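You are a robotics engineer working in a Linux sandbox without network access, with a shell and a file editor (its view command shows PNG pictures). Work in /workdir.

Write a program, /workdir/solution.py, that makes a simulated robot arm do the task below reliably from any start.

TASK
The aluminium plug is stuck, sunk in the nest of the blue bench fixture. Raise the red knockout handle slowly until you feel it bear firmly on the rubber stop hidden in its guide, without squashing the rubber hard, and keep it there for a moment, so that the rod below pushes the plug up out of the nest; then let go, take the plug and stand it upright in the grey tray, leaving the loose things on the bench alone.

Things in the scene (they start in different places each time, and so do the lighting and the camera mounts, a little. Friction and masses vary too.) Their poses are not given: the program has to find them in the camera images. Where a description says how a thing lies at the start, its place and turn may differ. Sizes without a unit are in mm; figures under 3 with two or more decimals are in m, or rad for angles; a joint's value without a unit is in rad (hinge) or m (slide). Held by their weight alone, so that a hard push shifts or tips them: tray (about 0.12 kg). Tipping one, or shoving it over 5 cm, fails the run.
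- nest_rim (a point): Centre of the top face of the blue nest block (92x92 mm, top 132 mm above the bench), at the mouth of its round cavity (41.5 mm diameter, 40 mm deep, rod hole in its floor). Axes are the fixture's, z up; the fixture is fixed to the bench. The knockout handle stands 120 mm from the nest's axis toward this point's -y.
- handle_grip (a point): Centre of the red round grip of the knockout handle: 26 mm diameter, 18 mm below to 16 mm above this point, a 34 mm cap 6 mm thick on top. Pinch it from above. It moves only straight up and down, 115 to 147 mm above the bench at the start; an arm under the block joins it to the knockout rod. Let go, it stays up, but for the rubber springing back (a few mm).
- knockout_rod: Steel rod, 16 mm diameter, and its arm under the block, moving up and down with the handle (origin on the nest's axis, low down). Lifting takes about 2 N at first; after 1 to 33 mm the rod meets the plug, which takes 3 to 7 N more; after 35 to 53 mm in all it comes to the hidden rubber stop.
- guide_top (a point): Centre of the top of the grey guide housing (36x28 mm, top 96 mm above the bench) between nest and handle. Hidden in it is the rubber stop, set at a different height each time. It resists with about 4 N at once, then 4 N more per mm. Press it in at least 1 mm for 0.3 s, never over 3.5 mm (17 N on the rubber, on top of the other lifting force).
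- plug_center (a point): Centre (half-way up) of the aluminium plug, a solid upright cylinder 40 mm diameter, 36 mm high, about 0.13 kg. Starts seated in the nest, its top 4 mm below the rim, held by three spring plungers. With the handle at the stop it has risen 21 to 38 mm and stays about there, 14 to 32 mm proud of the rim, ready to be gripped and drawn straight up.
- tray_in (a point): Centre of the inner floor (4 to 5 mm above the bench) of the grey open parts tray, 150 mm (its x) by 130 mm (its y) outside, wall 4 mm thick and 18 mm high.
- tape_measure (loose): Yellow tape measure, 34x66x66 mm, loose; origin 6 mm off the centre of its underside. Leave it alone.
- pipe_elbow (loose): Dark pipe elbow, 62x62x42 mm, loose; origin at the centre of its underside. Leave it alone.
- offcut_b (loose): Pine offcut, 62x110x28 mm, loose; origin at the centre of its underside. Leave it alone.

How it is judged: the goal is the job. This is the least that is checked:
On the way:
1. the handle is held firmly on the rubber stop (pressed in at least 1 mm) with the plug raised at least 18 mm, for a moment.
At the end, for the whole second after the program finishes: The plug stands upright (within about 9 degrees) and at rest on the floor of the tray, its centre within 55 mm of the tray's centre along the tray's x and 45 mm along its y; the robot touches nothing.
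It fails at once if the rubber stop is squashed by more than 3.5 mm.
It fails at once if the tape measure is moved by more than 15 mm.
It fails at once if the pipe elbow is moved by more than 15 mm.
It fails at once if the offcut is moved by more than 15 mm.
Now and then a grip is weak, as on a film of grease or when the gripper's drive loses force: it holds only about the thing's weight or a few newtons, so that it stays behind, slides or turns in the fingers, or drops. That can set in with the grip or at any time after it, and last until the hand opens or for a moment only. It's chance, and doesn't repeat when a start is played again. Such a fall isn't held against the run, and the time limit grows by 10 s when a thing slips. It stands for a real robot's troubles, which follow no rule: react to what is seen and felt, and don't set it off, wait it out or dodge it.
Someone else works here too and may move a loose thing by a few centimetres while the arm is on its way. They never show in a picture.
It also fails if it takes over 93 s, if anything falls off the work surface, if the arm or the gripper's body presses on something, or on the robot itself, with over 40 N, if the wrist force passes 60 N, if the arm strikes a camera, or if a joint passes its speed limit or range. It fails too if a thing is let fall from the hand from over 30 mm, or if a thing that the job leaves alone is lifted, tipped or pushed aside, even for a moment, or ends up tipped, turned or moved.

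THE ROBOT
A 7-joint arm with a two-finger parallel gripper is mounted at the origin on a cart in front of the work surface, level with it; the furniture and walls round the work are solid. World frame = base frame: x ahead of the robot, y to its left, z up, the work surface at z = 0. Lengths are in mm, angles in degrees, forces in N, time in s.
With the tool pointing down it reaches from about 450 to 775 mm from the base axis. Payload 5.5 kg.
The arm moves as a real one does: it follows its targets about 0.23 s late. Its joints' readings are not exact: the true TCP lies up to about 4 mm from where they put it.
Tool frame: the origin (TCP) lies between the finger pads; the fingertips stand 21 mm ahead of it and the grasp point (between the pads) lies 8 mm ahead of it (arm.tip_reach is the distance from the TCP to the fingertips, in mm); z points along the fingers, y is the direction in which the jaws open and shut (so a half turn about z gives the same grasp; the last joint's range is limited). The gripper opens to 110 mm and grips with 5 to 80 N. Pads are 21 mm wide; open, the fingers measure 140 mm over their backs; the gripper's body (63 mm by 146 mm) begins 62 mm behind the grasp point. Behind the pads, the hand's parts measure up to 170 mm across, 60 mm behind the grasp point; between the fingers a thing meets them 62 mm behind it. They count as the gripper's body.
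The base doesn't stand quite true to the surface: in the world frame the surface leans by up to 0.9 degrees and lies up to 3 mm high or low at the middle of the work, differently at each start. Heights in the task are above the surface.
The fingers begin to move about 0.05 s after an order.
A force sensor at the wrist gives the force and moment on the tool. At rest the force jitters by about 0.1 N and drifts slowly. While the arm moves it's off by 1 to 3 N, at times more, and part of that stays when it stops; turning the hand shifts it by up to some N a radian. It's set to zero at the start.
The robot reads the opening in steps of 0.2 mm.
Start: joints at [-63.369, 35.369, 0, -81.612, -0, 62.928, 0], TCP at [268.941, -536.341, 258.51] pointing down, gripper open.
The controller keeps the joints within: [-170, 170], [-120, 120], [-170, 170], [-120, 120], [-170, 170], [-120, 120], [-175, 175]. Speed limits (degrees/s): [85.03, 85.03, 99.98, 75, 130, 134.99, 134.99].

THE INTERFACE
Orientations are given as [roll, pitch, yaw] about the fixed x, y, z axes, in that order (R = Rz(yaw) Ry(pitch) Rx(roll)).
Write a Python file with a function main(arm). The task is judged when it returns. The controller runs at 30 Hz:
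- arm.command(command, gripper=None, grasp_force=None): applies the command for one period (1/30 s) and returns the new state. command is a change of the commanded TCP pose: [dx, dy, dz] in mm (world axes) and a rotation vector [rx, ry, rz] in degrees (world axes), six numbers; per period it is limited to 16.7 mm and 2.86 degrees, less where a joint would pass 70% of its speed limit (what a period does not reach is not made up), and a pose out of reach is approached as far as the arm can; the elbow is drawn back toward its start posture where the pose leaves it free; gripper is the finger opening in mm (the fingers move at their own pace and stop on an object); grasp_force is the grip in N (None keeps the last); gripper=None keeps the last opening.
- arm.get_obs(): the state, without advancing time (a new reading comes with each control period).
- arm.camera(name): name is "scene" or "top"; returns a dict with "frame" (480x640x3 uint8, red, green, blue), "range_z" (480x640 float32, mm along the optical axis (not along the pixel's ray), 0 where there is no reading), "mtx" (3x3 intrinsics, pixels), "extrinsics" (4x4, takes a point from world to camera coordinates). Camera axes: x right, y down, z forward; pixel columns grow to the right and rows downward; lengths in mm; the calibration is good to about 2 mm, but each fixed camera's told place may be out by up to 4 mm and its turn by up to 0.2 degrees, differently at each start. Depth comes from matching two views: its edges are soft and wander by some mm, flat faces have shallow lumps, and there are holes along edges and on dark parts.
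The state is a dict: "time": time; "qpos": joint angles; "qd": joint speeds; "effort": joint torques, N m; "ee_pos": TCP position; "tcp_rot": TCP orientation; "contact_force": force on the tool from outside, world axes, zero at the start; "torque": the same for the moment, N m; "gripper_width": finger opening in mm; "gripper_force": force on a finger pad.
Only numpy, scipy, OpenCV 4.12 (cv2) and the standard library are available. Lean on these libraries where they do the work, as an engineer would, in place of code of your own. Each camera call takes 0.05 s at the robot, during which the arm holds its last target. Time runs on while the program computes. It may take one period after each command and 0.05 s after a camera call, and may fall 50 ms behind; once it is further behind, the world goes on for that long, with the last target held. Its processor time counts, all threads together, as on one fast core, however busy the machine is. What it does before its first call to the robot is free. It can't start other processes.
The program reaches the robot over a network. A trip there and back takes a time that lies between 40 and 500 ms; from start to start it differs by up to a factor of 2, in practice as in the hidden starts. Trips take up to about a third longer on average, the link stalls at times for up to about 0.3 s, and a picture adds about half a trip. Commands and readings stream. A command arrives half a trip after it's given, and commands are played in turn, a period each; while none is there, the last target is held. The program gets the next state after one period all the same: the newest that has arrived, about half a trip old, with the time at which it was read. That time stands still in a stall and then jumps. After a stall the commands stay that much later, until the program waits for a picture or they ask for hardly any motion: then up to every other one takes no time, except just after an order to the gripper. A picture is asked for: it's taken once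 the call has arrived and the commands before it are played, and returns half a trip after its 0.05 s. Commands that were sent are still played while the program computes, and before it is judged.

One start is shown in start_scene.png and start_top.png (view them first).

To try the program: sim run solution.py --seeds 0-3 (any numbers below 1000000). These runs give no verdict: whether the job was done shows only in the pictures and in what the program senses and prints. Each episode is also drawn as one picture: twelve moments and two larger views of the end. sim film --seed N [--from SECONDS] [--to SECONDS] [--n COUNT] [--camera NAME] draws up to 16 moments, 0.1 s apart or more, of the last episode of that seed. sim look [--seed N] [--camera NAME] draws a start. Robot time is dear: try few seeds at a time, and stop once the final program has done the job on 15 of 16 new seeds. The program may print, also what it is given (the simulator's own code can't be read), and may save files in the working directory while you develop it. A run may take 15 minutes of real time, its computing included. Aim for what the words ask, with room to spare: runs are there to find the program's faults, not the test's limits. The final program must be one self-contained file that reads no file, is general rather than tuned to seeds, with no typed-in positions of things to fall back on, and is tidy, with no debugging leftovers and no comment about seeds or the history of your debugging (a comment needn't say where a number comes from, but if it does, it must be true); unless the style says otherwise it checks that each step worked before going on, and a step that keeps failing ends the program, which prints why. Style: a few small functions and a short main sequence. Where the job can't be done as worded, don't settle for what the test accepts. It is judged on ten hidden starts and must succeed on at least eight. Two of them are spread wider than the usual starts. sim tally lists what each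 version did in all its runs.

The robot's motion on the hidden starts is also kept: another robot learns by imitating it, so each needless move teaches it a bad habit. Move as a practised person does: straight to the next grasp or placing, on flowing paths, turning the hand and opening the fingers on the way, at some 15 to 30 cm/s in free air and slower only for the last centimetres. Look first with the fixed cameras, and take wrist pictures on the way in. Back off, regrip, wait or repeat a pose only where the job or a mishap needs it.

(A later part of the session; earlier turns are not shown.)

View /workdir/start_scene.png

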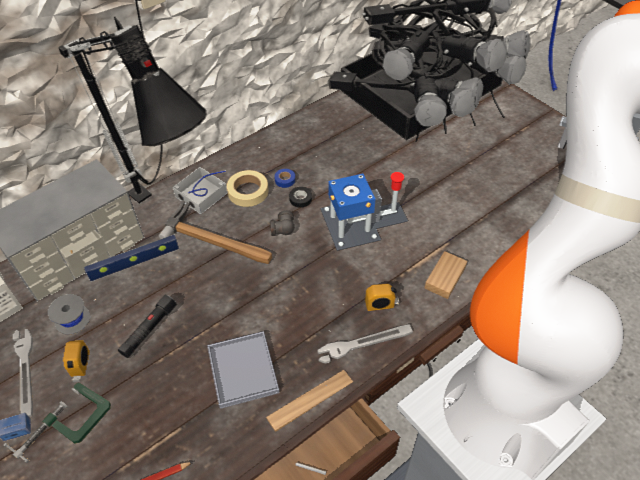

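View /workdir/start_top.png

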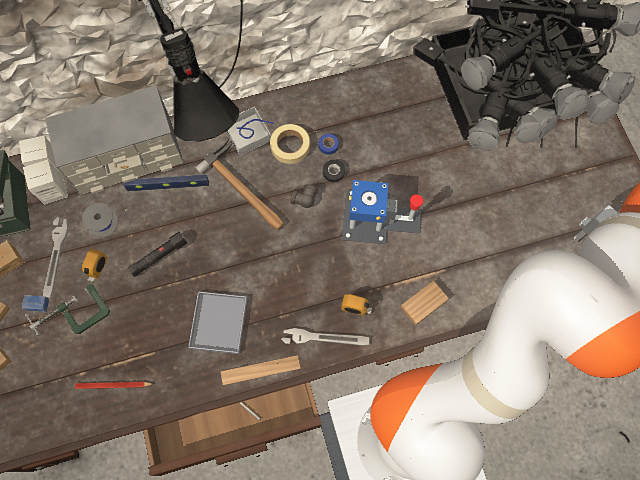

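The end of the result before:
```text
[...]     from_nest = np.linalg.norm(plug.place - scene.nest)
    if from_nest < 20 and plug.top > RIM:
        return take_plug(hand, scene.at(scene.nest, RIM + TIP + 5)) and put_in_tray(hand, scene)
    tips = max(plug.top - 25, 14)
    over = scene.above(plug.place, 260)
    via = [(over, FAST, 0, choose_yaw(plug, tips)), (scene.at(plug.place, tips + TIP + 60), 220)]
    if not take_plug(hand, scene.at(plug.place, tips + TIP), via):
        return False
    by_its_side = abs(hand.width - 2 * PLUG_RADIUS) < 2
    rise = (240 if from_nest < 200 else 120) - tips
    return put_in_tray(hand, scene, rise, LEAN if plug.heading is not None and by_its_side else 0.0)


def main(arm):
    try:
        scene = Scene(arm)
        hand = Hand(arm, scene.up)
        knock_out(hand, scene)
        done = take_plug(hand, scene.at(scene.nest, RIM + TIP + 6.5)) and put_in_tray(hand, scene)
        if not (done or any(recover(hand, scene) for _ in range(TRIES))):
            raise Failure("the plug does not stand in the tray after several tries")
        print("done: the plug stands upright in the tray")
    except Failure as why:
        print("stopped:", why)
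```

```bash
cd /workdir && cat solution.py && sim tally
```

```text
"""Knock the plug out of the fixture's nest with the red handle and stand it in the tray.

Lengths are in mm, forces in N, times in s, angles in rad. "Height" means above the bench,
and a "place" is an (x, y) on it.
"""
from collections import namedtuple

import cv2
import numpy as np
from scipy import ndimage, optimize
from scipy.spatial.transform import Rotation

DT = 1 / 30
TIP = 21.0                  # from the TCP to the fingertips
OPEN = 70.0                 # finger opening round the handle or the plug
FAST = 270.0                # speed in free air
TURN_RATE = np.radians(45)
LEAN = np.radians(-60)      # a plug put down with the hand leaning this far rocks on to a quarter turn
TRIES = 5
LAST_TRY = 74.0             # no new pick begins after this time

RIM = 132.0                 # height of the nest's rim
HANDLE_SPAN = 120.0         # from the nest's axis to the handle's
CAP_DEPTH = 43.0            # fingertips below the top of the cap when the handle is gripped
FREE_TRAVEL = 31.0          # the rubber is never met within this much lift
PLUG_MET = 33.0             # the rod has met the plug within this much
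MAX_TRAVEL = 66.0           # if the hand rises further than this, the grip is sliding
TOUCH = 2.5                 # extra force that marks the first touch on the rubber
PRESS_DEPTH = 2.3           # the press ends this far past the first touch ...
FIRM, HARD = 9.2, 12.0      # ... if the rubber bears FIRM by then, or sooner if it bears HARD
HOLD = 0.8                  # time on the stop
MIN_LOAD, MAX_LOAD = 3.5, 9.0                   # lifting force without the rubber
ARM_STIFFNESS, HANDLE_STIFFNESS = 28.0, 16.0    # N/mm, vertical
PLUG_RADIUS, PLUG_LENGTH = 20.0, 36.0
TRAY_FLOOR, TRAY_WALL = 4.5, 18.0

PIXELS = np.dstack([*np.meshgrid(np.arange(640), np.arange(480)), np.ones((480, 640))]).astype(np.float32)

# A plug out of the hand. `heading` is where its marked end points if it lies; None if it is upright.
Plug = namedtuple("Plug", "place top heading neighbours")


class Failure(Exception):
    """A step that cannot be made to work."""


def unit(vector):
    return vector / np.linalg.norm(vector)


def azimuth(vector):
    return np.arctan2(vector[1], vector[0])


def toward(angle):
    return np.array([np.cos(angle), np.sin(angle), 0.0])


# ---------------------------------------------------------------- seeing

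def fit_bench(points):
    """The plane whose product with (x, y, z, 1) is the height; z = 0 if too little of the bench shows."""
    if len(points) < 500:
        return np.array([0.0, 0.0, 1.0, 0.0])
    basis = np.c_[points[:, :2], np.ones(len(points))]
    keep = np.ones(len(points), bool)
    for _ in range(6):
        fit = np.linalg.lstsq(basis[keep], points[keep, 2], rcond=None)[0]
        miss = points[:, 2] - basis @ fit
        keep = abs(miss) < 2.2 * miss[keep].std()
    return np.array([-fit[0], -fit[1], 1.0, -fit[2]])


class View:
    """One picture, with each pixel's point in the world (the camera's, if it has no depth) and height."""

    def __init__(self, shot, bench=None):
        self.hue, self.sat, self.val = cv2.split(cv2.cvtColor(shot["frame"], cv2.COLOR_RGB2HSV))
        self.shade = np.log(shot["frame"][..., 2] + np.float32(30))
        pose = np.linalg.inv(shot["extrinsics"])
        self.eye, self.to_ray = pose[:3, 3], pose[:3, :3] @ np.linalg.inv(shot["mtx"])
        self.xyz = cv2.transform(PIXELS * shot["range_z"][..., None], np.c_[self.to_ray, self.eye])
        x, y, z = cv2.split(self.xyz)
        self.near = (shot["range_z"] > 0) & (x > 230) & (x * x + y * y < 850 ** 2)
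        self.bench_points = self.xyz[self.near & (abs(z) < 25)][::7].astype(float)
        self.bench = fit_bench(self.bench_points) if bench is None else bench
        self.height = cv2.transform(self.xyz, self.bench[None])

    def on_level(self, pixel, height):
        """The world point seen at a pixel, given its height."""
        ray = self.to_ray @ [*pixel[:2], 1]
        return self.eye + ray * (height - self.bench @ [*self.eye, 1]) / (ray @ self.bench[:3])

    def project(self, points):
        scaled = ((points - self.eye) @ np.linalg.inv(self.to_ray).T).astype(np.float32)
        return scaled[..., :2] / scaled[..., 2:]

    def blob(self, mask, low, high):
        """The connected part of the mask with the most pixels between two heights, or None."""
        _, labels = cv2.connectedComponents(mask.astype(np.uint8))
        votes = np.bincount(labels[mask & self.near & (self.height > low) & (self.height < high)], minlength=1)
        return labels == votes.argmax() if votes.max() >= 25 else None


def see_nest(view):
    """The centre of the nest's rim, from the seated plug's face within the blue block, or None."""
    block = view.blob((view.hue > 95) & (view.hue < 122) & (view.sat > 75), RIM - 15, RIM + 15)
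    plug = None if block is None else view.blob(ndimage.binary_fill_holes(block) & ~block, RIM - 20, RIM + 15)
    return None if plug is None else view.on_level(PIXELS[plug].mean(0), RIM - 2) + [0, 0, 2]


def see_grip(view):
    """The direction from the camera to the red grip and the rough height of its top, or None."""
    red = view.blob(((view.hue < 8) | (view.hue > 171)) & (view.sat > 125), 100, 225)
    hidden = cv2.morphologyEx((view.height > 350).astype(np.uint8), cv2.MORPH_OPEN, np.ones((25, 25)))
    if red is None or cv2.dilate(hidden, np.ones((5, 5)))[red].any():
        return None
    return unit(view.to_ray @ PIXELS[red].mean(0)), np.percentile(view.height[red & view.near], 90)


def find_fixture(views):
    """The nest's place and the vector from its rim's centre to the top of the handle's cap, or None.

    Each camera's ray to the grip is taken relative to where it sees the nest, which cancels its offset.
    """
    nests = [(view, nest) for view in views if (nest := see_nest(view)) is not None]
    grips = [(nest - view.eye, *grip) for view, nest in nests if (grip := see_grip(view))]
    if not grips:
        return None

    def misfit(to_cap):
        errors = [np.hypot(*to_cap[:2]) - HANDLE_SPAN]
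        for to_nest, ray, height in grips:
            # The more obliquely the grip is seen, the further below the cap lies the middle of its outline.
            middle = to_cap - [0, 0, 4.5 + 13.5 * np.hypot(*ray[:2])]
            errors += [*np.cross(to_nest + middle, ray), (RIM + to_cap[2] - height) / 4]
        return errors

    to_nest, ray, height = grips[0]
    fit = optimize.least_squares(misfit, ray * (to_nest[2] + height - RIM) / ray[2] - to_nest)
    if abs(fit.fun).max() > 5 or not -10 < fit.x[2] < 50:
        return None
    return np.mean([nest[:2] for _, nest in nests], 0), fit.x


def wall_pattern(angle):
    """Matched filter for the tray's wall, on a 3 mm grid."""
    u, v = np.mgrid[-38:39, -38:39] * 3.0
    c, s = np.cos(angle), np.sin(angle)
    outward = np.maximum(abs(c * u + s * v) - 73, abs(c * v - s * u) - 63)
    wall, beside = abs(outward) < 3.5, abs(abs(outward) - 11) < 3.5
    return (wall / wall.sum() - beside / beside.sum()).astype(np.float32)


WALL_PATTERNS = [wall_pattern(angle) for angle in np.radians(np.arange(0, 180, 5))]


def find_tray(view, around, span):
    """The tray's place within `span` of `around`, or None. Part of the tray may be hidden."""
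    cells = int(span / 3) + 38
    x, y = np.mgrid[-cells:cells + 1, -cells:cells + 1] * 3.0 + np.reshape(around, (2, 1, 1))
    a, b, _, d = view.bench
    where = view.project(np.dstack([x, y, TRAY_WALL - 4 - a * x - b * y - d]))
    low = (view.near & (abs(view.height - 8) < 20)).astype(np.float32)
    weight, height = (cv2.remap(image, where, None, cv2.INTER_LINEAR) for image in (low, low * view.height))
    level = cv2.blur(height, (11, 11)) / (cv2.blur(weight, (11, 11)) + 1e-3)
    ridges = np.clip(height - weight * level, -4, 5)
    score = np.max([cv2.matchTemplate(ridges, pattern, cv2.TM_CCORR) for pattern in WALL_PATTERNS], 0)
    row, column = np.add(np.unravel_index(score.argmax(), score.shape), 38)
    return np.array([x[row, column], y[row, column]]) if score.max() > 3.4 else None


def find_mark(view, point, reach):
    """The pixel of the dark spot on the plug's top face within `reach` pixels of a point, or None."""
    corner = np.round(view.project(point)) - reach
    patch = cv2.getRectSubPix(view.shade, (2 * reach + 9,) * 2, (corner + reach).tolist())
    ring = cv2.circle(np.zeros((9, 9), np.uint8), (4, 4), 4, 1)
    contrast = (ndimage.percentile_filter(patch, 25, footprint=ring) - cv2.GaussianBlur(patch, (3, 3), 0))[4:-4, 4:-4]
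    return corner + np.unravel_index(contrast.argmax(), contrast.shape)[::-1] if contrast.max() > 0.2 else None


def spot_plug(view, first):
    """The pixels of a pale thing that stands out where nothing did in the first picture, or None."""
    new = (cv2.medianBlur(view.height - first.height, 5) > 10) & (view.height < RIM + 50) & view.near & (view.sat < 70)
    new = cv2.morphologyEx(cv2.medianBlur(new.astype(np.uint8), 3), cv2.MORPH_OPEN, np.ones((6, 6)))
    _, labels = cv2.connectedComponents(new)
    brightness = np.bincount(labels.ravel(), (view.val * new).ravel())
    return labels == brightness.argmax() if brightness.max() > 6000 else None


def lying_score(view, centre, axis):
    """The share of the shading round `centre` that a plug lying along `axis` explains.

    The model, drawn at twice the picture's scale, has one free brightness for the visible end,
    for each strip along the side and for each sector of the surroundings.
    """
    pixel = view.project(centre)
    side = unit(np.cross(axis, view.eye - centre))
    end = axis * np.sign(axis @ (view.eye - centre)) * PLUG_LENGTH / 2
    turns = np.linspace(0, 2 * np.pi, 37)[:, None]
    ring = centre + PLUG_RADIUS * (np.cos(turns) * side + np.sin(turns) * np.cross(side, axis))
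    faces = [np.r_[ring[i:i + 4] + end, ring[i:i + 4][::-1] - end] for i in range(0, 18, 3)] + [ring + end]
    labels = (np.arctan2(*np.mgrid[-30:31, -30:31]) * 4 / np.pi % 8).astype(np.uint8)
    for label, face in enumerate(faces, 8):
        cv2.fillPoly(labels, [np.int32(16 * (2 * (view.project(face) - pixel) + 30))], label, shift=4)
    used = cv2.dilate((labels >= 8).astype(np.uint8), np.ones((9, 9))) > 0
    regions = (labels[used][:, None] == np.arange(15)).astype(np.float32)
    patch = cv2.warpAffine(view.shade, np.c_[2 * np.eye(2), 36 - 2 * pixel], (73, 73))
    windows = np.lib.stride_tricks.sliding_window_view(patch, used.shape)[..., used]
    windows = windows - windows.mean(-1, keepdims=True)
    return (((windows @ regions) ** 2 / (regions.sum(0) + 1e-6)).sum(-1) / (windows ** 2).sum(-1)).max()


def find_plug(views, firsts):
    """The plug, wherever it has come to lie, or None. One standing on its head counts as lying."""
    seen, neighbours = [], []
    for view, first in zip(views, firsts):
        mask = spot_plug(view, first)
        if mask is None:
            continue
        top = np.percentile(view.height[mask], 80)
        crown = view.on_level(PIXELS[mask & (view.height > top - 10)].mean(0), top - 3)
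        if not seen or np.linalg.norm(crown - seen[0][1]) < 35:
            seen.append((view, crown, top))
            others = view.near & ~ndimage.binary_dilation(mask, iterations=4) & (abs(view.height - 110) < 100)
            neighbours.append(np.c_[view.xyz[others][:, :2], view.height[others]])
    if not seen:
        return None
    place, top = np.mean([crown[:2] for _, crown, _ in seen], 0), np.mean([top for _, _, top in seen])
    marks = [view.on_level(mark, top) for view, crown, _ in seen if (mark := find_mark(view, crown, 3)) is not None]
    if marks:
        return Plug(np.mean(marks, 0)[:2], top, None, np.vstack(neighbours))
    centres = [(view, crown - [0, 0, PLUG_RADIUS - 3]) for view, crown, _ in seen]
    view, centre = centres[0]
    facing = azimuth(view.eye - centre) + np.radians(np.arange(-85, 90, 10))
    heading = max(facing, key=lambda angle: sum(lying_score(*each, toward(angle)) for each in centres))
    if find_mark(view, centre + toward(heading) * PLUG_LENGTH / 2, 4) is None:
        heading += np.pi
    return Plug(place, top, heading, np.vstack(neighbours))


class Scene:
    """Where the bench, the fixture and the tray are."""

    def __init__(self, arm):
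        self.arm = arm
        for _ in range(TRIES):
            self.first = {name: View(arm.camera(name)) for name in ("scene", "top")}
            scene, top = views = list(self.first.values())
            fixture = find_fixture(views) or find_fixture([scene]) or find_fixture([top])
            self.tray = find_tray(scene, (500, 100), 400)
            if fixture is not None and self.tray is not None:
                break
        else:
            raise Failure("cannot see the " + ("fixture" if fixture is None else "tray"))
        self.nest, self.to_cap = fixture
        self.bench = np.average([view.bench for view in views], 0, [len(view.bench_points) ** 2 for view in views])
        self.up = unit(self.bench[:3])
        # Mid-work the bench is within 3 mm of z = 0, which is better than the cameras know it.
        self.bench[3] += 0.7 * self.at((self.nest + self.tray) / 2, 0)[2]
        self.overhangs = scene.xyz[scene.near & (scene.xyz[..., 0] > 550) & (abs(scene.height - 470) < 130)][:, :2]

    def at(self, place, height):
        """The world point at the given height over a place."""
        return np.array([*place[:2], height - self.bench @ [*place[:2], 0, 1]])

    def above(self, place, height):
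        """As at(), but drawn toward the base as far as keeps the wrist clear of things overhead."""
        for _ in range(12):
            if np.sum(np.linalg.norm(self.overhangs - place[:2], axis=1) < 105) < 10:
                break
            place = place[:2] - 6 * unit(place[:2])
        return self.at(place, height)

    def look(self, name):
        return View(self.arm.camera(name), self.first[name].bench)

    def update_tray(self, view):
        tray = find_tray(view, self.tray, 80)
        if tray is not None and np.linalg.norm(tray - self.tray) > 8:
            print("the tray has been moved by", np.round(tray - self.tray))
            self.tray = tray

    def in_tray(self, place):
        return np.linalg.norm(place[:2] - self.tray) < 35


# ---------------------------------------------------------------- moving

class Hand:
    """The gripper: its latest readings, the pose commanded so far, and its basic moves.

    Its angles are roll, lean (about the jaws) and yaw, from pointing straight down at the bench.
    At yaw 0 the jaws open along y, and the last joint is at the base's angle less the yaw.
    """
    DOWN = Rotation.from_euler("y", np.pi)

    def __init__(self, arm, up):
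        self.arm, self.up = arm, up
        self.level = Rotation.from_rotvec(np.cross([0, 0, 1], up))
        self.read(arm.get_obs())
        self.target, self.turn = self.pos, self.true_turn
        self.angles = (self.level.inv() * self.turn * self.DOWN).as_euler("xyz")
< truncated lines 304-312 >
...self.DOWN
        spin = np.clip((wanted * self.turn.inv()).as_rotvec(degrees=True), -1.6, 1.6)
        self.read(self.arm.command([*move, *spin], **grip))
        self.target, self.turn = self.target + move, Rotation.from_rotvec(spin, degrees=True) * self.turn

    def until(self, done, limit, **grip):
        """Hold the target until done(), for at most `limit` seconds; tells whether it is done."""
        for _ in range(round(limit / DT)):
            if done():
                return True
            self.step(**grip)
        return False

    def glide(self, legs, abort=lambda: False, **grip):
        """Flow through legs (point, speed[, lean, yaw]) with rounded corners; False if aborted."""
        poses, times = [np.r_[self.target, self.angles]], [0.0]
        for point, speed, *aim in legs:
            poses.append(np.r_[point, (0, *aim) if aim else poses[-1][3:]])
            distance, angle = np.linalg.norm((poses[-1] - poses[-2]).reshape(2, 3), axis=1)
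            times.append(times[-1] + max(distance / speed, angle / TURN_RATE))
        ticks = np.arange(-2 * DT, times[-1] + 2 * DT, DT)
        path = np.column_stack([np.interp(ticks, times, column) for column in np.transpose(poses)])
        path = ndimage.convolve1d(path, np.hanning(15) / 7, axis=0, mode="nearest")
        rest = self.force
        for pose in [*path, poses[-1]]:
            self.angles = pose[3:]
            self.step(pose[:3] - self.target, **grip)
            if np.linalg.norm(self.force - rest) > 25:
                self.step(self.pos - self.target)
                raise Failure(f"the hand ran into something at {np.round(self.pos)}")
            if abort():
                return False
        return True

    def settle(self, within=1.0):
        """Wait for the arm to catch up, making good any step that the controller cut short."""
        goal = self.target
        for _ in range(2):
            if self.until(lambda: np.linalg.norm(self.pos - goal) < within, 1.5):
                return
            self.target, self.turn = self.pos, self.true_turn
            self.glide([(goal, 60)])
        raise Failure(f"the arm does not reach {np.round(goal)}")

    def lower(self, goal, lead, abort=lambda: False, **grip):
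        """Feel down to the level of `goal` or to a touch, the target at most `lead` below the hand."""
        rest, end = self.force, self.time + 8
        while (self.pos - goal) @ self.up > 0.7 and self.time < end:
            behind = (self.pos - self.target) @ self.up
            if (self.force - rest) @ self.up > 4 or abort():
                self.step(self.up * (behind + 1))
                return
            room = min(lead - behind, (self.target - goal) @ self.up)
            self.step(-self.up * np.clip(room, 0, lead / 5), **grip)

    def give_way(self, rest):
        """A step along the jaws that relieves the sideways force of an off-centre grip."""
        jaws = self.turn.apply([0, 1, 0])
        push = (self.force - rest) @ jaws
        if abs(push) < 1:
            return np.zeros(3)
        return jaws * 0.25 * ((push - np.sign(push)) / 7 + (self.pos - self.target) @ jaws)

    def pinch(self, narrowest, widest):
        """Close gently, centre on the thing by feel, then grip firmly; True if its width is right."""
        rest, steady = self.force, 0
        for _ in range(60):
            width, time = self.width, self.time
            self.step(self.give_way(rest), gripper=0, grasp_force=10)
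            centred = abs((self.force - rest) @ self.turn.apply([0, 1, 0])) < 4
            stopped = self.time > time and self.width < widest and abs(self.width - width) < 0.3
            steady = steady + 1 if centred and stopped else 0
            if steady == 2:
                break
        for _ in range(3):
            self.step(self.give_way(rest), grasp_force=40)
        return narrowest < self.width < widest

    def release(self):
        if not self.until(lambda: self.width > OPEN - 10, 3.0, gripper=OPEN):
            raise Failure("the fingers do not open")


def wrist_yaw(place, yaw):
    """The same yaw, written within the last joint's range for a hand at `place`."""
    return azimuth(place) + np.clip((yaw - azimuth(place) + np.pi) % (2 * np.pi) - np.pi, -2.9, 2.9)


def radial_yaw(place):
    """The yaw at which the jaws open along the line from the base."""
    return azimuth(place) - np.pi / 2


def halfway(start, end):
    """The middle of a move, as high as its higher end, and pushed outward if too near the base."""
    middle = np.r_[(start[:2] + end[:2]) / 2, max(start[2], end[2])]
    middle[:2] *= max(1, min(470, np.hypot(*start[:2]), np.hypot(*end[:2])) / np.hypot(*middle[:2]))
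    return middle


# ---------------------------------------------------------------- the job

def press_stop(hand, rest, free_travel, peak_load):
    """Lift the gripped handle onto the rubber, creep into it and hold it there.

    The load (the lifting force without the rubber) is the least pull of the last 7 mm. A sliding
    grip would falsify that, so it is kept near `peak_load`, the load felt on meeting the plug.
    The target never leads the hand by more than the rubber may safely yield, so late readings
    cannot squash it. Returns whether the stop was held (False: the grip slid) and the peak load.
    """
    up, start, tightest, end = hand.up, hand.pos, hand.width, hand.time + 25
    trace, touched_at, held_since = [], 0.0, None
    while hand.time < end:
        risen, pull = (hand.pos - start) @ up, (rest - hand.force) @ up
        tightest = min(tightest, hand.width)
        if risen > MAX_TRAVEL or not 24 < hand.width < tightest + 0.6:
            break
        trace.append((risen, pull))
        level = ndimage.median_filter([force for height, force in trace if risen - height < 7], 5).min()
        if risen < PLUG_MET + 8:
            peak_load = np.clip(level, peak_load, MAX_LOAD)
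        rubber = pull - np.clip(level, max(peak_load - 2.5, MIN_LOAD), peak_load)
        if rubber < TOUCH:
            touched_at = risen
        if rubber > HARD or (rubber > FIRM and risen - touched_at > PRESS_DEPTH):
            held_since = held_since or hand.time
        elif rubber < FIRM - 1:
            held_since = None
        if held_since and hand.time - held_since > HOLD:
            pressed = risen - touched_at - (rubber - TOUCH) / HANDLE_STIFFNESS
            print(f"held on the stop with {rubber:.1f} N, the rubber pressed in about {pressed:.1f} mm")
            if pressed < 1:
                print("warning: the stop went rigid short of 1 mm; it is not safe to pull harder")
            return True, peak_load
        lead = (hand.target - hand.pos) @ up - pull / ARM_STIFFNESS
        room = max(1.9 if rubber < TOUCH else 0.3, free_travel - risen) - lead
        if room < -0.7:
            climb = room + 0.3      # first touch: take back the lead
        else:
            climb = 0 if held_since else np.clip(0.6 * room, 0.7 * DT, 15 * DT)
        hand.step(up * climb + hand.give_way(rest))
    return False, peak_load


def knock_out(hand, scene):
    """Raise the handle to its stop and let go; the open fingers stay either side of it."""
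    up, yaw = scene.up, hand.angles[2]
    yaw += (azimuth(scene.to_cap) - yaw + np.pi / 2) % np.pi - np.pi / 2
    cap = scene.at(scene.nest, RIM) + scene.to_cap
    grip = cap + up * (TIP - CAP_DEPTH)
    hand.glide([(cap + up * (TIP + 30), FAST, 0, yaw), (grip + up * 15, 160), (grip, 80)], gripper=OPEN)
    free_travel, peak_load = FREE_TRAVEL, MIN_LOAD
    for _ in range(TRIES):
        hand.settle()
        rest, start, held = hand.force, hand.target, False
        if hand.pinch(24, 36):
            scene.nest = scene.nest + (hand.target - start)[:2]
            held, peak_load = press_stop(hand, rest, free_travel, peak_load)
        hand.release()
        if held:
            return
        print("the grip on the handle did not hold: gripping it again")
        free_travel = 0
        hand.glide([(hand.target - up * np.clip((hand.target - grip) @ up, 0, 7), 80)])
    raise Failure("the handle cannot be brought onto its stop")


def take_plug(hand, grip, via=()):
    """Bring the TCP to `grip`, the last bit by feel, and close on the plug; True if it is gripped."""
    hand.glide([*via, (grip + hand.up * 5, 170)], gripper=OPEN)
    hand.settle(within=6)
    hand.lower(grip, lead=1.8)
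    hand.settle()
    return hand.pinch(33, 56)


def put_in_tray(hand, scene, rise=50, lean=0.0):
    """Draw the plug up by `rise`, carry it over and set it down; True if it is seen upright there."""
    def lost():
        return hand.width < 30

    up, yaw = scene.up, radial_yaw(scene.tray)
    speed, height = (180, 150) if lean else (FAST, 90)
    clear, high = hand.target + up * rise, scene.above(scene.tray, height + 50)
    legs = [(hand.target + up * 15, 70), (clear, 160),
            (halfway(clear, high), speed, 0, (hand.angles[2] + yaw) / 2), (high, speed, 0, yaw),
            (scene.above(scene.tray, height), 200)]
    if hand.glide(legs, abort=lost):
        scene.update_tray(scene.look("scene"))
        floor = scene.at(scene.tray, TRAY_FLOOR)
        if lean:
            hand.glide([(floor + up * 110, 100, lean, yaw)], abort=lost)
            hand.settle(within=4)
        if hand.glide([(floor + up * 60, 120)], abort=lost):
            # A light grip lets the plug slide in the fingers on touching, which keeps the force low.
            hand.lower(floor + up * 29, lead=7, abort=lost, grasp_force=10)
    if lost():
        print("the plug has slipped out of the fingers")
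        hand.step(up * 10)
        return False
    hand.release()
    hand.glide([(hand.target + up * (90 if lean else 45), 200), (scene.above(scene.tray, 165), 230, 0, yaw)])
    hand.settle(within=12)
    view = scene.look("scene")
    mark = find_mark(view, floor + up * PLUG_LENGTH, 6)
    return mark is not None and abs(view.height[int(mark[1]), int(mark[0])] - TRAY_FLOOR - PLUG_LENGTH) < 10


def search(hand, scene):
    """Move the arm out of the cameras' way and find the plug at rest."""
    park = scene.above(scene.nest, 270)
    rise = hand.target + scene.up * max(park[2] - 25 - hand.target[2], 0)
    yaw = radial_yaw(park)
    hand.glide([(rise, 200), (halfway(rise, park), 220, 0, (hand.angles[2] + yaw) / 2), (park, 220, 0, yaw)],
               gripper=OPEN)
    hand.settle(within=5)
    before = None
    for _ in range(2 * TRIES):
        views = [scene.look(name) for name in scene.first]
        plug = find_plug(views, scene.first.values())
        if plug and before and np.linalg.norm(plug.place - before.place) < 3:
            scene.update_tray(views[0])
            return plug
        before = plug
    raise Failure("cannot see the plug at rest anywhere")


def choose_yaw(plug, tips):
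    """A yaw that leaves the hand room round the plug: across its axis if it lies, where possible."""
    def crowding(yaw):
        local = (plug.neighbours - [*plug.place, tips]) @ Rotation.from_euler("z", yaw).as_matrix()
        across, along, height = abs(local[:, 0]), abs(local[:, 1]), local[:, 2]
        fingers = (across < 15) & (along < 55) & (height > 4)
        return np.sum(fingers | ((across < 38) & (along < 90) & (height > 66)))

    best = radial_yaw(plug.place) if plug.heading is None else plug.heading
    yaws = best + np.radians([0, 15, -15, 90, 75, -75, 30, -30, 60, -60, 45, -45])
    yaw = min(yaws, key=lambda yaw: max(crowding(yaw), 5))
    if crowding(yaw) > 40:
        raise Failure("there is no room for the hand round the plug")
    return wrist_yaw(plug.place, yaw)


def recover(hand, scene):
    """After a mishap: find the plug, pick it up and put it in the tray; True once it is upright there."""
    plug = search(hand, scene)
    if plug.heading is None and scene.in_tray(plug.place):
        return True
    print(f"the plug is {'upright' if plug.heading is None else 'not upright'} at {np.round(plug.place)}")
    if hand.time > LAST_TRY:
        raise Failure("there is no time left to pick the plug up again")
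    if not 410 < np.linalg.norm(plug.place) < 775:
        raise Failure("the plug is out of reach")
    from_nest = np.linalg.norm(plug.place - scene.nest)
    if from_nest < 20 and plug.top > RIM:
        return take_plug(hand, scene.at(scene.nest, RIM + TIP + 5)) and put_in_tray(hand, scene)
    tips = max(plug.top - 25, 14)
    over = scene.above(plug.place, 260)
    via = [(over, FAST, 0, choose_yaw(plug, tips)), (scene.at(plug.place, tips + TIP + 60), 220)]
    if not take_plug(hand, scene.at(plug.place, tips + TIP), via):
        return False
    by_its_side = abs(hand.width - 2 * PLUG_RADIUS) < 2
    rise = (240 if from_nest < 200 else 120) - tips
    return put_in_tray(hand, scene, rise, LEAN if plug.heading is not None and by_its_side else 0.0)


def main(arm):
    try:
        scene = Scene(arm)
        hand = Hand(arm, scene.up)
        knock_out(hand, scene)
        done = take_plug(hand, scene.at(scene.nest, RIM + TIP + 6.5)) and put_in_tray(hand, scene)
        if not (done or any(recover(hand, scene) for _ in range(TRIES))):
            raise Failure("the plug does not stand in the tray after several tries")
        print("done: the plug stands upright in the tray")
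    except Failure as why:
        print("stopped:", why)
versions 1-9: 19 runs
version 10, dev.py: 1 runs, on seeds 8; peak wrist force 24 N, highest fall 1 mm, largest shift of a thing to be left alone 0 mm
version 11, dev.py: 1 runs, on seeds 9; peak wrist force 18 N, highest fall 105 mm, largest shift of a thing to be left alone 0 mm
version 12, dev.py: 1 runs, on seeds 10; peak wrist force 21 N, highest fall 111 mm, largest shift of a thing to be left alone 0 mm
version 13, dev.py: 1 runs, on seeds 11; peak wrist force 20 N, highest fall 0 mm, largest shift of a thing to be left alone 0 mm
version 14, dev.py: 3 runs, on seeds 12-14; peak wrist force 20 N, highest fall 0 mm, largest shift of a thing to be left alone 0 mm
version 15, dev.py: 1 runs, on seeds 12; peak wrist force 23 N, highest fall 0 mm, largest shift of a thing to be left alone 0 mm
version 16, dev.py: 1 runs, on seeds 11; peak wrist force 20 N, highest fall 0 mm, largest shift of a thing to be left alone 0 mm
version 17, dev.py: 1 runs, on seeds 12; peak wrist force 21 N, highest fall 0 mm, largest shift of a thing to be left alone 0 mm
version 18, grab.py: 4 runs, on seeds 113,117,130,146; peak wrist force 0 N, highest fall 0 mm, largest shift of a thing to be left alone 0 mm
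version 19, dev.py: 4 runs, on seeds 105,113,143,147; peak wrist force 30 N, highest fall 1 mm, largest shift of a thing to be left alone 0 mm
version 20, dev.py: 1 runs, on seeds 143; peak wrist force 22 N, highest fall 0 mm, largest shift of a thing to be left alone 0 mm
version 21, dev.py: 2 runs, on seeds 15,143; peak wrist force 22 N, highest fall 0 mm, largest shift of a thing to be left alone 0 mm
The program as it stands hasn't run.
```

```bash
cd /workdir && cat wrap.py pl.py pk.py; ls -la data | head -80; sed -n 300,315p solution.py
```

```text

import pickle, sys
_main = main
class Spy:
    def __init__(s, arm): s.a=arm; s.log=[]; s.shots=[]; s.t=arm.get_obs()['ee_pos'].copy(); s.s=arm.get_obs(); s.n=0
    def get_obs(s): return s.a.get_obs()
    def camera(s,n):
        c=s.a.camera(n); s.shots.append((len(s.log),n,c)); return c
    def command(s,c,**g):
        f=sys._getframe(2); tag=f.f_code.co_name+':'+f.f_back.f_code.co_name
        g=meddle(s,tag,g)
        s.s=s.a.command(c,**g); s.t=s.t+c[:3]; s.log.append((tag,s.t,s.s)); return s.s
def meddle(s,tag,g): return g
def after(s): pass
def main(arm):
    s=Spy(arm)
    try: _main(s); after(s)
    finally:
        name=f"/workdir/data/L{s.log[min(150,len(s.log)-1)][1][0]:.0f}.pkl"; print(name)
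        pickle.dump((s.log,s.shots),open(name,"wb"))
import pickle,sys,numpy as np
np.set_printoptions(precision=1,suppress=True,floatmode='fixed',linewidth=200)
log=pickle.load(open(sys.argv[1],'rb'))[0];k=int(sys.argv[2]);tags=sys.argv[3:]
for i,(tag,t,s) in enumerate(log):
    if i%k==0 and(not tags or tag in tags): print(tag,'%.2f'%s['time'],t,s['ee_pos']-t,'F',s['contact_force'],'T',s['torque']*100,'w %.1f g %.1f'%(s['gripper_width'],s['gripper_force']))
import pickle,sys,numpy as np,itertools
np.set_printoptions(precision=1,suppress=True,floatmode='fixed',linewidth=200)
for f in sys.argv[1:]:
  log=pickle.load(open(f,'rb'))[0];print(f)
  for tag,g in itertools.groupby(log,lambda r:r[0]):
    g=list(g);F=np.array([r[2]['contact_force'] for r in g]);s=g[-1][2]
    print(' ',tag.ljust(30),'%.2f-%.2f'%(g[0][2]['time'],s['time']),s['ee_pos'],'maxF',F[np.linalg.norm(F,axis=1).argmax()],'w %.1f'%s['gripper_width'])
total 407016
drwxr-xr-x 2 agent agent     4096 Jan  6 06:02 .
drwxr-xr-x 4 agent agent     4096 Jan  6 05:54 ..
-rw-r--r-- 1 agent agent  8928669 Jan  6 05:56 H449.pkl
-rw-r--r-- 1 agent agent  8927567 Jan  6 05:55 H477.pkl
-rw-r--r-- 1 agent agent  8907555 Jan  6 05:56 H481.pkl
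-rw-r--r-- 1 agent agent  8904646 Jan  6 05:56 H532.pkl
-rw-r--r-- 1 agent agent  8930551 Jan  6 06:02 J460.pkl
-rw-r--r-- 1 agent agent  8904649 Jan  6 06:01 J532.pkl
-rw-r--r-- 1 agent agent  4728621 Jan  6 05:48 K507.pkl
-rw-r--r-- 1 agent agent 43367688 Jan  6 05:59 K532.pkl
-rw-r--r-- 1 agent agent 11084601 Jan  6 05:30 L429.pkl
-rw-r--r-- 1 agent agent 31051343 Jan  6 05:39 L492.pkl
-rw-r--r-- 1 agent agent 17659888 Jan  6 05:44 L499.pkl
-rw-r--r-- 1 agent agent  8896198 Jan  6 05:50 L507.pkl
-rw-r--r-- 1 agent agent 11049409 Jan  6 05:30 L510.pkl
-rw-r--r-- 1 agent agent 31054180 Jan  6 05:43 L518.pkl
-rw-r--r-- 1 agent agent 19780522 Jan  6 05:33 L533.pkl
-rw-r--r-- 1 agent agent 30684702 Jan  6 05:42 L538.pkl
-rw-r--r-- 1 agent agent  8898570 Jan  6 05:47 L570.pkl
-rw-r--r-- 1 agent agent  8923257 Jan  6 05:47 L571.pkl
-rw-r--r-- 1 agent agent 11078373 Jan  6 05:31 L572.pkl
-rw-r--r-- 1 agent agent 13154899 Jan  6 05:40 L577.pkl
-rw-r--r-- 1 agent agent 17509710 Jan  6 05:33 L619.pkl
-rw-r--r-- 1 agent agent 15400099 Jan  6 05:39 L624.pkl
-rw-r--r-- 1 agent agent  8994320 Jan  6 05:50 S570.pkl
-rw-r--r-- 1 agent agent  4301775 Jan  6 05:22 g1799212925.279.pkl
-rw-r--r-- 1 agent agent  4301775 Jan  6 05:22 g1799212925.306.pkl
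-rw-r--r-- 1 agent agent  4301775 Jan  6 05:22 g1799212925.309.pkl
-rw-r--r-- 1 agent agent  4301775 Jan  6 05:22 g1799212925.419.pkl
-rw-r--r-- 1 agent agent  4301775 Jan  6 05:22 g1799212929.354.pkl
-rw-r--r-- 1 agent agent  4301775 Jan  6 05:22 g1799212929.439.pkl
-rw-r--r-- 1 agent agent  4301775 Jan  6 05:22 g1799212929.470.pkl
-rw-r--r-- 1 agent agent  4301775 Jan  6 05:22 g1799212929.906.pkl
-rw-r--r-- 1 agent agent  4301775 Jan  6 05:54 h1799214849.564.pkl
-rw-r--r-- 1 agent agent  4301775 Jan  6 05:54 h1799214853.001.pkl
-rw-r--r-- 1 agent agent  4301775 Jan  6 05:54 h1799214856.301.pkl
-rw-r--r-- 1 agent agent  4301775 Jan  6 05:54 h1799214859.524.pkl
-rw-r--r-- 1 agent agent  4625155 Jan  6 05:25 log429.pkl
-rw-r--r-- 1 agent agent 13299203 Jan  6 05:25 log510.pkl
-rw-r--r-- 1 agent agent   333434 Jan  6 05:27 probe429.pkl
        self.level = Rotation.from_rotvec(np.cross([0, 0, 1], up))
        self.read(arm.get_obs())
        self.target, self.turn = self.pos, self.true_turn
        self.angles = (self.level.inv() * self.turn * self.DOWN).as_euler("xyz")

    def read(self, state):
        self.time, self.pos, self.force = state["time"], state["ee_pos"], state["contact_force"]
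        self.width = state["gripper_width"]
        self.true_turn = Rotation.from_euler("xyz", state["tcp_rot"], degrees=True)

    def step(self, move=(0, 0, 0), **grip):
        """One control period: shift the target by `move` and turn it toward self.angles."""
        wanted = self.level * Rotation.from_euler("xyz", self.angles) * self.DOWN
        spin = np.clip((wanted * self.turn.inv()).as_rotvec(degrees=True), -1.6, 1.6)
        self.read(self.arm.command([*move, *spin], **grip))
        self.target, self.turn = self.target + move, Rotation.from_rotvec(spin, degrees=True) * self.turn
```

```bash
cd /workdir && cat > tb.py <<'E'
import pickle,glob,numpy as np
np.set_printoptions(precision=1,suppress=True,floatmode='fixed',linewidth=220)
for f in sorted(glob.glob('data/[LHJKS][0-9]*.pkl')):
    log=pickle.load(open(f,'rb'))[0]
    r=[(t,s) for tag,t,s in log if tag.startswith('press_stop')]
    if not r: continue
    z=np.array([s['ee_pos'][2] for t,s in r]);F=np.array([-s['contact_force'][2] for t,s in r])
    F=F-(-[s for tag,t,s in log if tag.startswith('pinch')][0]['contact_force'][2]) if any(tag.startswith('pinch') for tag,t,s in log) else F
    k=np.maximum.accumulate(z)
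    prof=[F[np.argmax(k>=z.max()-d)] for d in (35,30,25,20,15,10,6,4,3,2.5,2,1.5,1,.5,.2)]
    print(f,'z0 %.1f zmax %.1f travel %.1f Fmax %.1f'%(z[0],z.max(),z.max()-z[0],F.max()),np.array(prof))
E
python3 tb.py
```

```text
data/H449.pkl z0 128.7 zmax 179.0 travel 50.3 Fmax 27.9 [ 2.5  2.3  5.4  5.2  5.2  5.5  5.5  5.3  5.3  5.2  5.4  6.3 12.0 19.9 25.1]
data/H477.pkl z0 136.6 zmax 181.6 travel 45.0 Fmax 13.5 [ 2.3  4.9  5.0  5.1  5.0  5.1  5.0  4.7  3.6  3.1  7.2  8.8 10.2 11.8 12.8]
data/H481.pkl z0 131.4 zmax 173.5 travel 42.0 Fmax 15.0 [ 1.6  2.2  2.4  4.7  4.6  4.8  4.6  4.8  4.7  6.7  8.6 10.4 11.9 13.3 14.4]
data/H532.pkl z0 127.1 zmax 174.2 travel 47.0 Fmax 28.3 [ 2.4  2.4  5.1  4.8  4.8  4.8  4.8  4.9  5.2  5.2  5.0  5.1 12.2 21.2 25.9]
data/J460.pkl z0 133.2 zmax 178.9 travel 45.6 Fmax 14.9 [ 2.3  4.7  5.0  4.9  4.4  4.6  4.4  4.4  4.3  7.6  8.0  9.5 11.3 13.4 14.4]
data/J532.pkl z0 127.1 zmax 173.6 travel 46.5 Fmax 18.0 [ 2.1  1.9  5.0  4.9  5.0  4.8  4.9  5.1  5.0  4.9  5.1  5.1  4.9 10.6 16.7]
data/K507.pkl z0 173.7 zmax 177.4 travel 3.7 Fmax 17.9 [ 4.7  4.7  4.7  4.7  4.7  4.7  4.7  4.7  4.6  4.6  4.5  8.4 10.1 14.7 14.4]
data/K532.pkl z0 171.4 zmax 173.6 travel 2.2 Fmax 17.9 [ 4.6  4.6  4.6  4.6  4.6  4.6  4.6  4.6  4.6  4.6  4.7  4.8  5.0 10.1 15.3]
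data/L429.pkl z0 120.0 zmax 173.0 travel 53.0 Fmax 17.3 [ 2.2  2.2  4.8  4.7  4.7  4.6  4.6  4.5  4.7  8.2  9.6 11.5 12.9 14.0 15.1]
data/L492.pkl z0 126.9 zmax 179.2 travel 52.3 Fmax 18.6 [ 1.8  5.1  4.6  4.9  4.9  4.9  4.9  3.3  6.5  8.6 10.4 12.1 13.5 14.8 16.2]
data/L499.pkl z0 134.6 zmax 180.0 travel 45.4 Fmax 15.4 [ 2.1  5.0  5.0  5.0  4.7  4.5  4.4  4.6  6.7  8.9  9.6 10.2 11.3 13.6 14.7]
data/L507.pkl z0 136.1 zmax 177.3 travel 41.2 Fmax 19.8 [ 2.2  2.0  4.9  4.7  4.9  4.8  4.2  4.7  4.6  4.6  4.6  8.3  9.9 13.1 17.0]
data/L510.pkl z0 139.6 zmax 178.4 travel 38.8 Fmax 15.6 [ 2.2  5.2  4.8  5.1  4.8  5.0  4.9  4.9  6.1  9.5 11.2 12.5 13.8 14.7 15.1]
data/L518.pkl z0 141.2 zmax 187.4 travel 46.2 Fmax 15.6 [ 4.5  4.9  4.7  4.9  5.0  5.1  5.0  2.8  4.0  7.4  9.5 11.3 12.5 14.2 15.0]
data/L533.pkl z0 129.8 zmax 174.9 travel 45.2 Fmax 15.6 [ 2.0  1.9  1.9  4.5  4.4  4.1  4.3  4.3  5.6  8.5  9.9 11.3 13.0 14.2 15.1]
data/L538.pkl z0 135.7 zmax 187.7 travel 52.0 Fmax 23.9 [ 4.4  4.5  4.8  4.7  4.6  4.5  9.3 10.5 13.1 14.1 15.2 16.3 18.5 21.8 23.8]
data/L570.pkl z0 143.7 zmax 183.9 travel 40.2 Fmax 14.2 [ 1.7  4.5  4.6  4.6  4.6  4.5  4.4  4.5  3.7  5.8  7.6  9.6 11.1 12.7 13.6]
data/L571.pkl z0 135.3 zmax 180.8 travel 45.5 Fmax 14.6 [ 1.8  4.5  4.6  4.6  4.7  4.5  4.8  4.9  4.5  8.4  9.8 11.4 12.8 13.7 14.2]
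data/L572.pkl z0 127.1 zmax 170.8 travel 43.8 Fmax 16.2 [ 2.5  2.3  4.2  4.5  4.8  4.4  4.6  4.2  5.2  8.5  9.8 11.6 13.1 15.0 15.7]
data/L577.pkl z0 128.3 zmax 168.0 travel 39.7 Fmax 16.2 [ 2.1  2.1  2.0  4.4  4.8  4.9  4.5  4.8  4.8  8.4  9.8 11.4 12.9 14.7 15.5]
data/L619.pkl z0 135.3 zmax 177.5 travel 42.2 Fmax 15.3 [ 1.9  1.9  4.7  4.7  4.5  4.6  4.5  4.5  4.5  7.9  9.8 11.1 12.5 14.0 14.6]
data/L624.pkl z0 131.2 zmax 185.8 travel 54.5 Fmax 14.5 [ 4.6  4.2  4.4  4.6  4.6  4.5  3.7  3.4  5.1  7.4  8.2 10.0 11.7 13.2 14.0]
data/S570.pkl z0 132.0 zmax 176.9 travel 44.9 Fmax 13.9 [ 2.4  2.4  4.5  4.5  4.4  4.0  4.3  4.5  4.6  7.4  9.1  9.9 10.7 12.4 13.2]
```

```bash
cd /workdir && python3 - <<'E'
s=open('solution.py').read()
s=s.replace("LEAN = np.radians(-60)      # a plug put down with the hand leaning this far rocks on to a quarter turn",
"LEAN = np.radians(-60)      # a lying plug, set down with the hand leaning this far, rocks onto its end")
open('solution.py','w').write(s)
E
sim run solution.py --seeds 200-203
```

```text
seed 200: ran (21.53 s)
  peaks (forces smoothed over 0.04 s; joint_speed as a share of its limit): {'wrist_N': 19.41, 'joint_speed': 0.42}
  printed:
    held on the stop with 11.7 N, the rubber pressed in about 2.2 mm
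    done: the plug stands upright in the tray
seed 201: ran (18.82 s, 0.06 s of it while the program computed)
  peaks (forces smoothed over 0.04 s; joint_speed as a share of its limit): {'wrist_N': 20.64, 'joint_speed': 0.41}
  printed:
    held on the stop with 13.4 N, the rubber pressed in about 0.1 mm
    warning: the stop went rigid short of 1 mm; it is not safe to pull harder
    done: the plug stands upright in the tray
seed 202: ran (21.56 s, 0.06 s of it while the program computed)
  peaks (forces smoothed over 0.04 s; joint_speed as a share of its limit): {'wrist_N': 15.86, 'joint_speed': 0.4}
  printed:
    held on the stop with 10.4 N, the rubber pressed in about 2.1 mm
    done: the plug stands upright in the tray
seed 203: ran (19.6 s, 0.07 s of it while the program computed)
  peaks (forces smoothed over 0.04 s; joint_speed as a share of its limit): {'wrist_N': 17.92, 'joint_speed': 0.47}; upsets: ['tray was moved 23 mm at 14.5 s']
  printed:
    held on the stop with 10.8 N, the rubber pressed in about 2.0 mm
    the tray has been moved by [-12.  21.]
    done: the plug stands upright in the tray
seed 200 drawn, picture: /workdir/pics/film_44_200.png
seed 201 drawn, picture: /workdir/pics/film_44_201.png
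seed 202 drawn, picture: /workdir/pics/film_44_202.png
seed 203 drawn, picture: /workdir/pics/film_44_203.png
4 run
```

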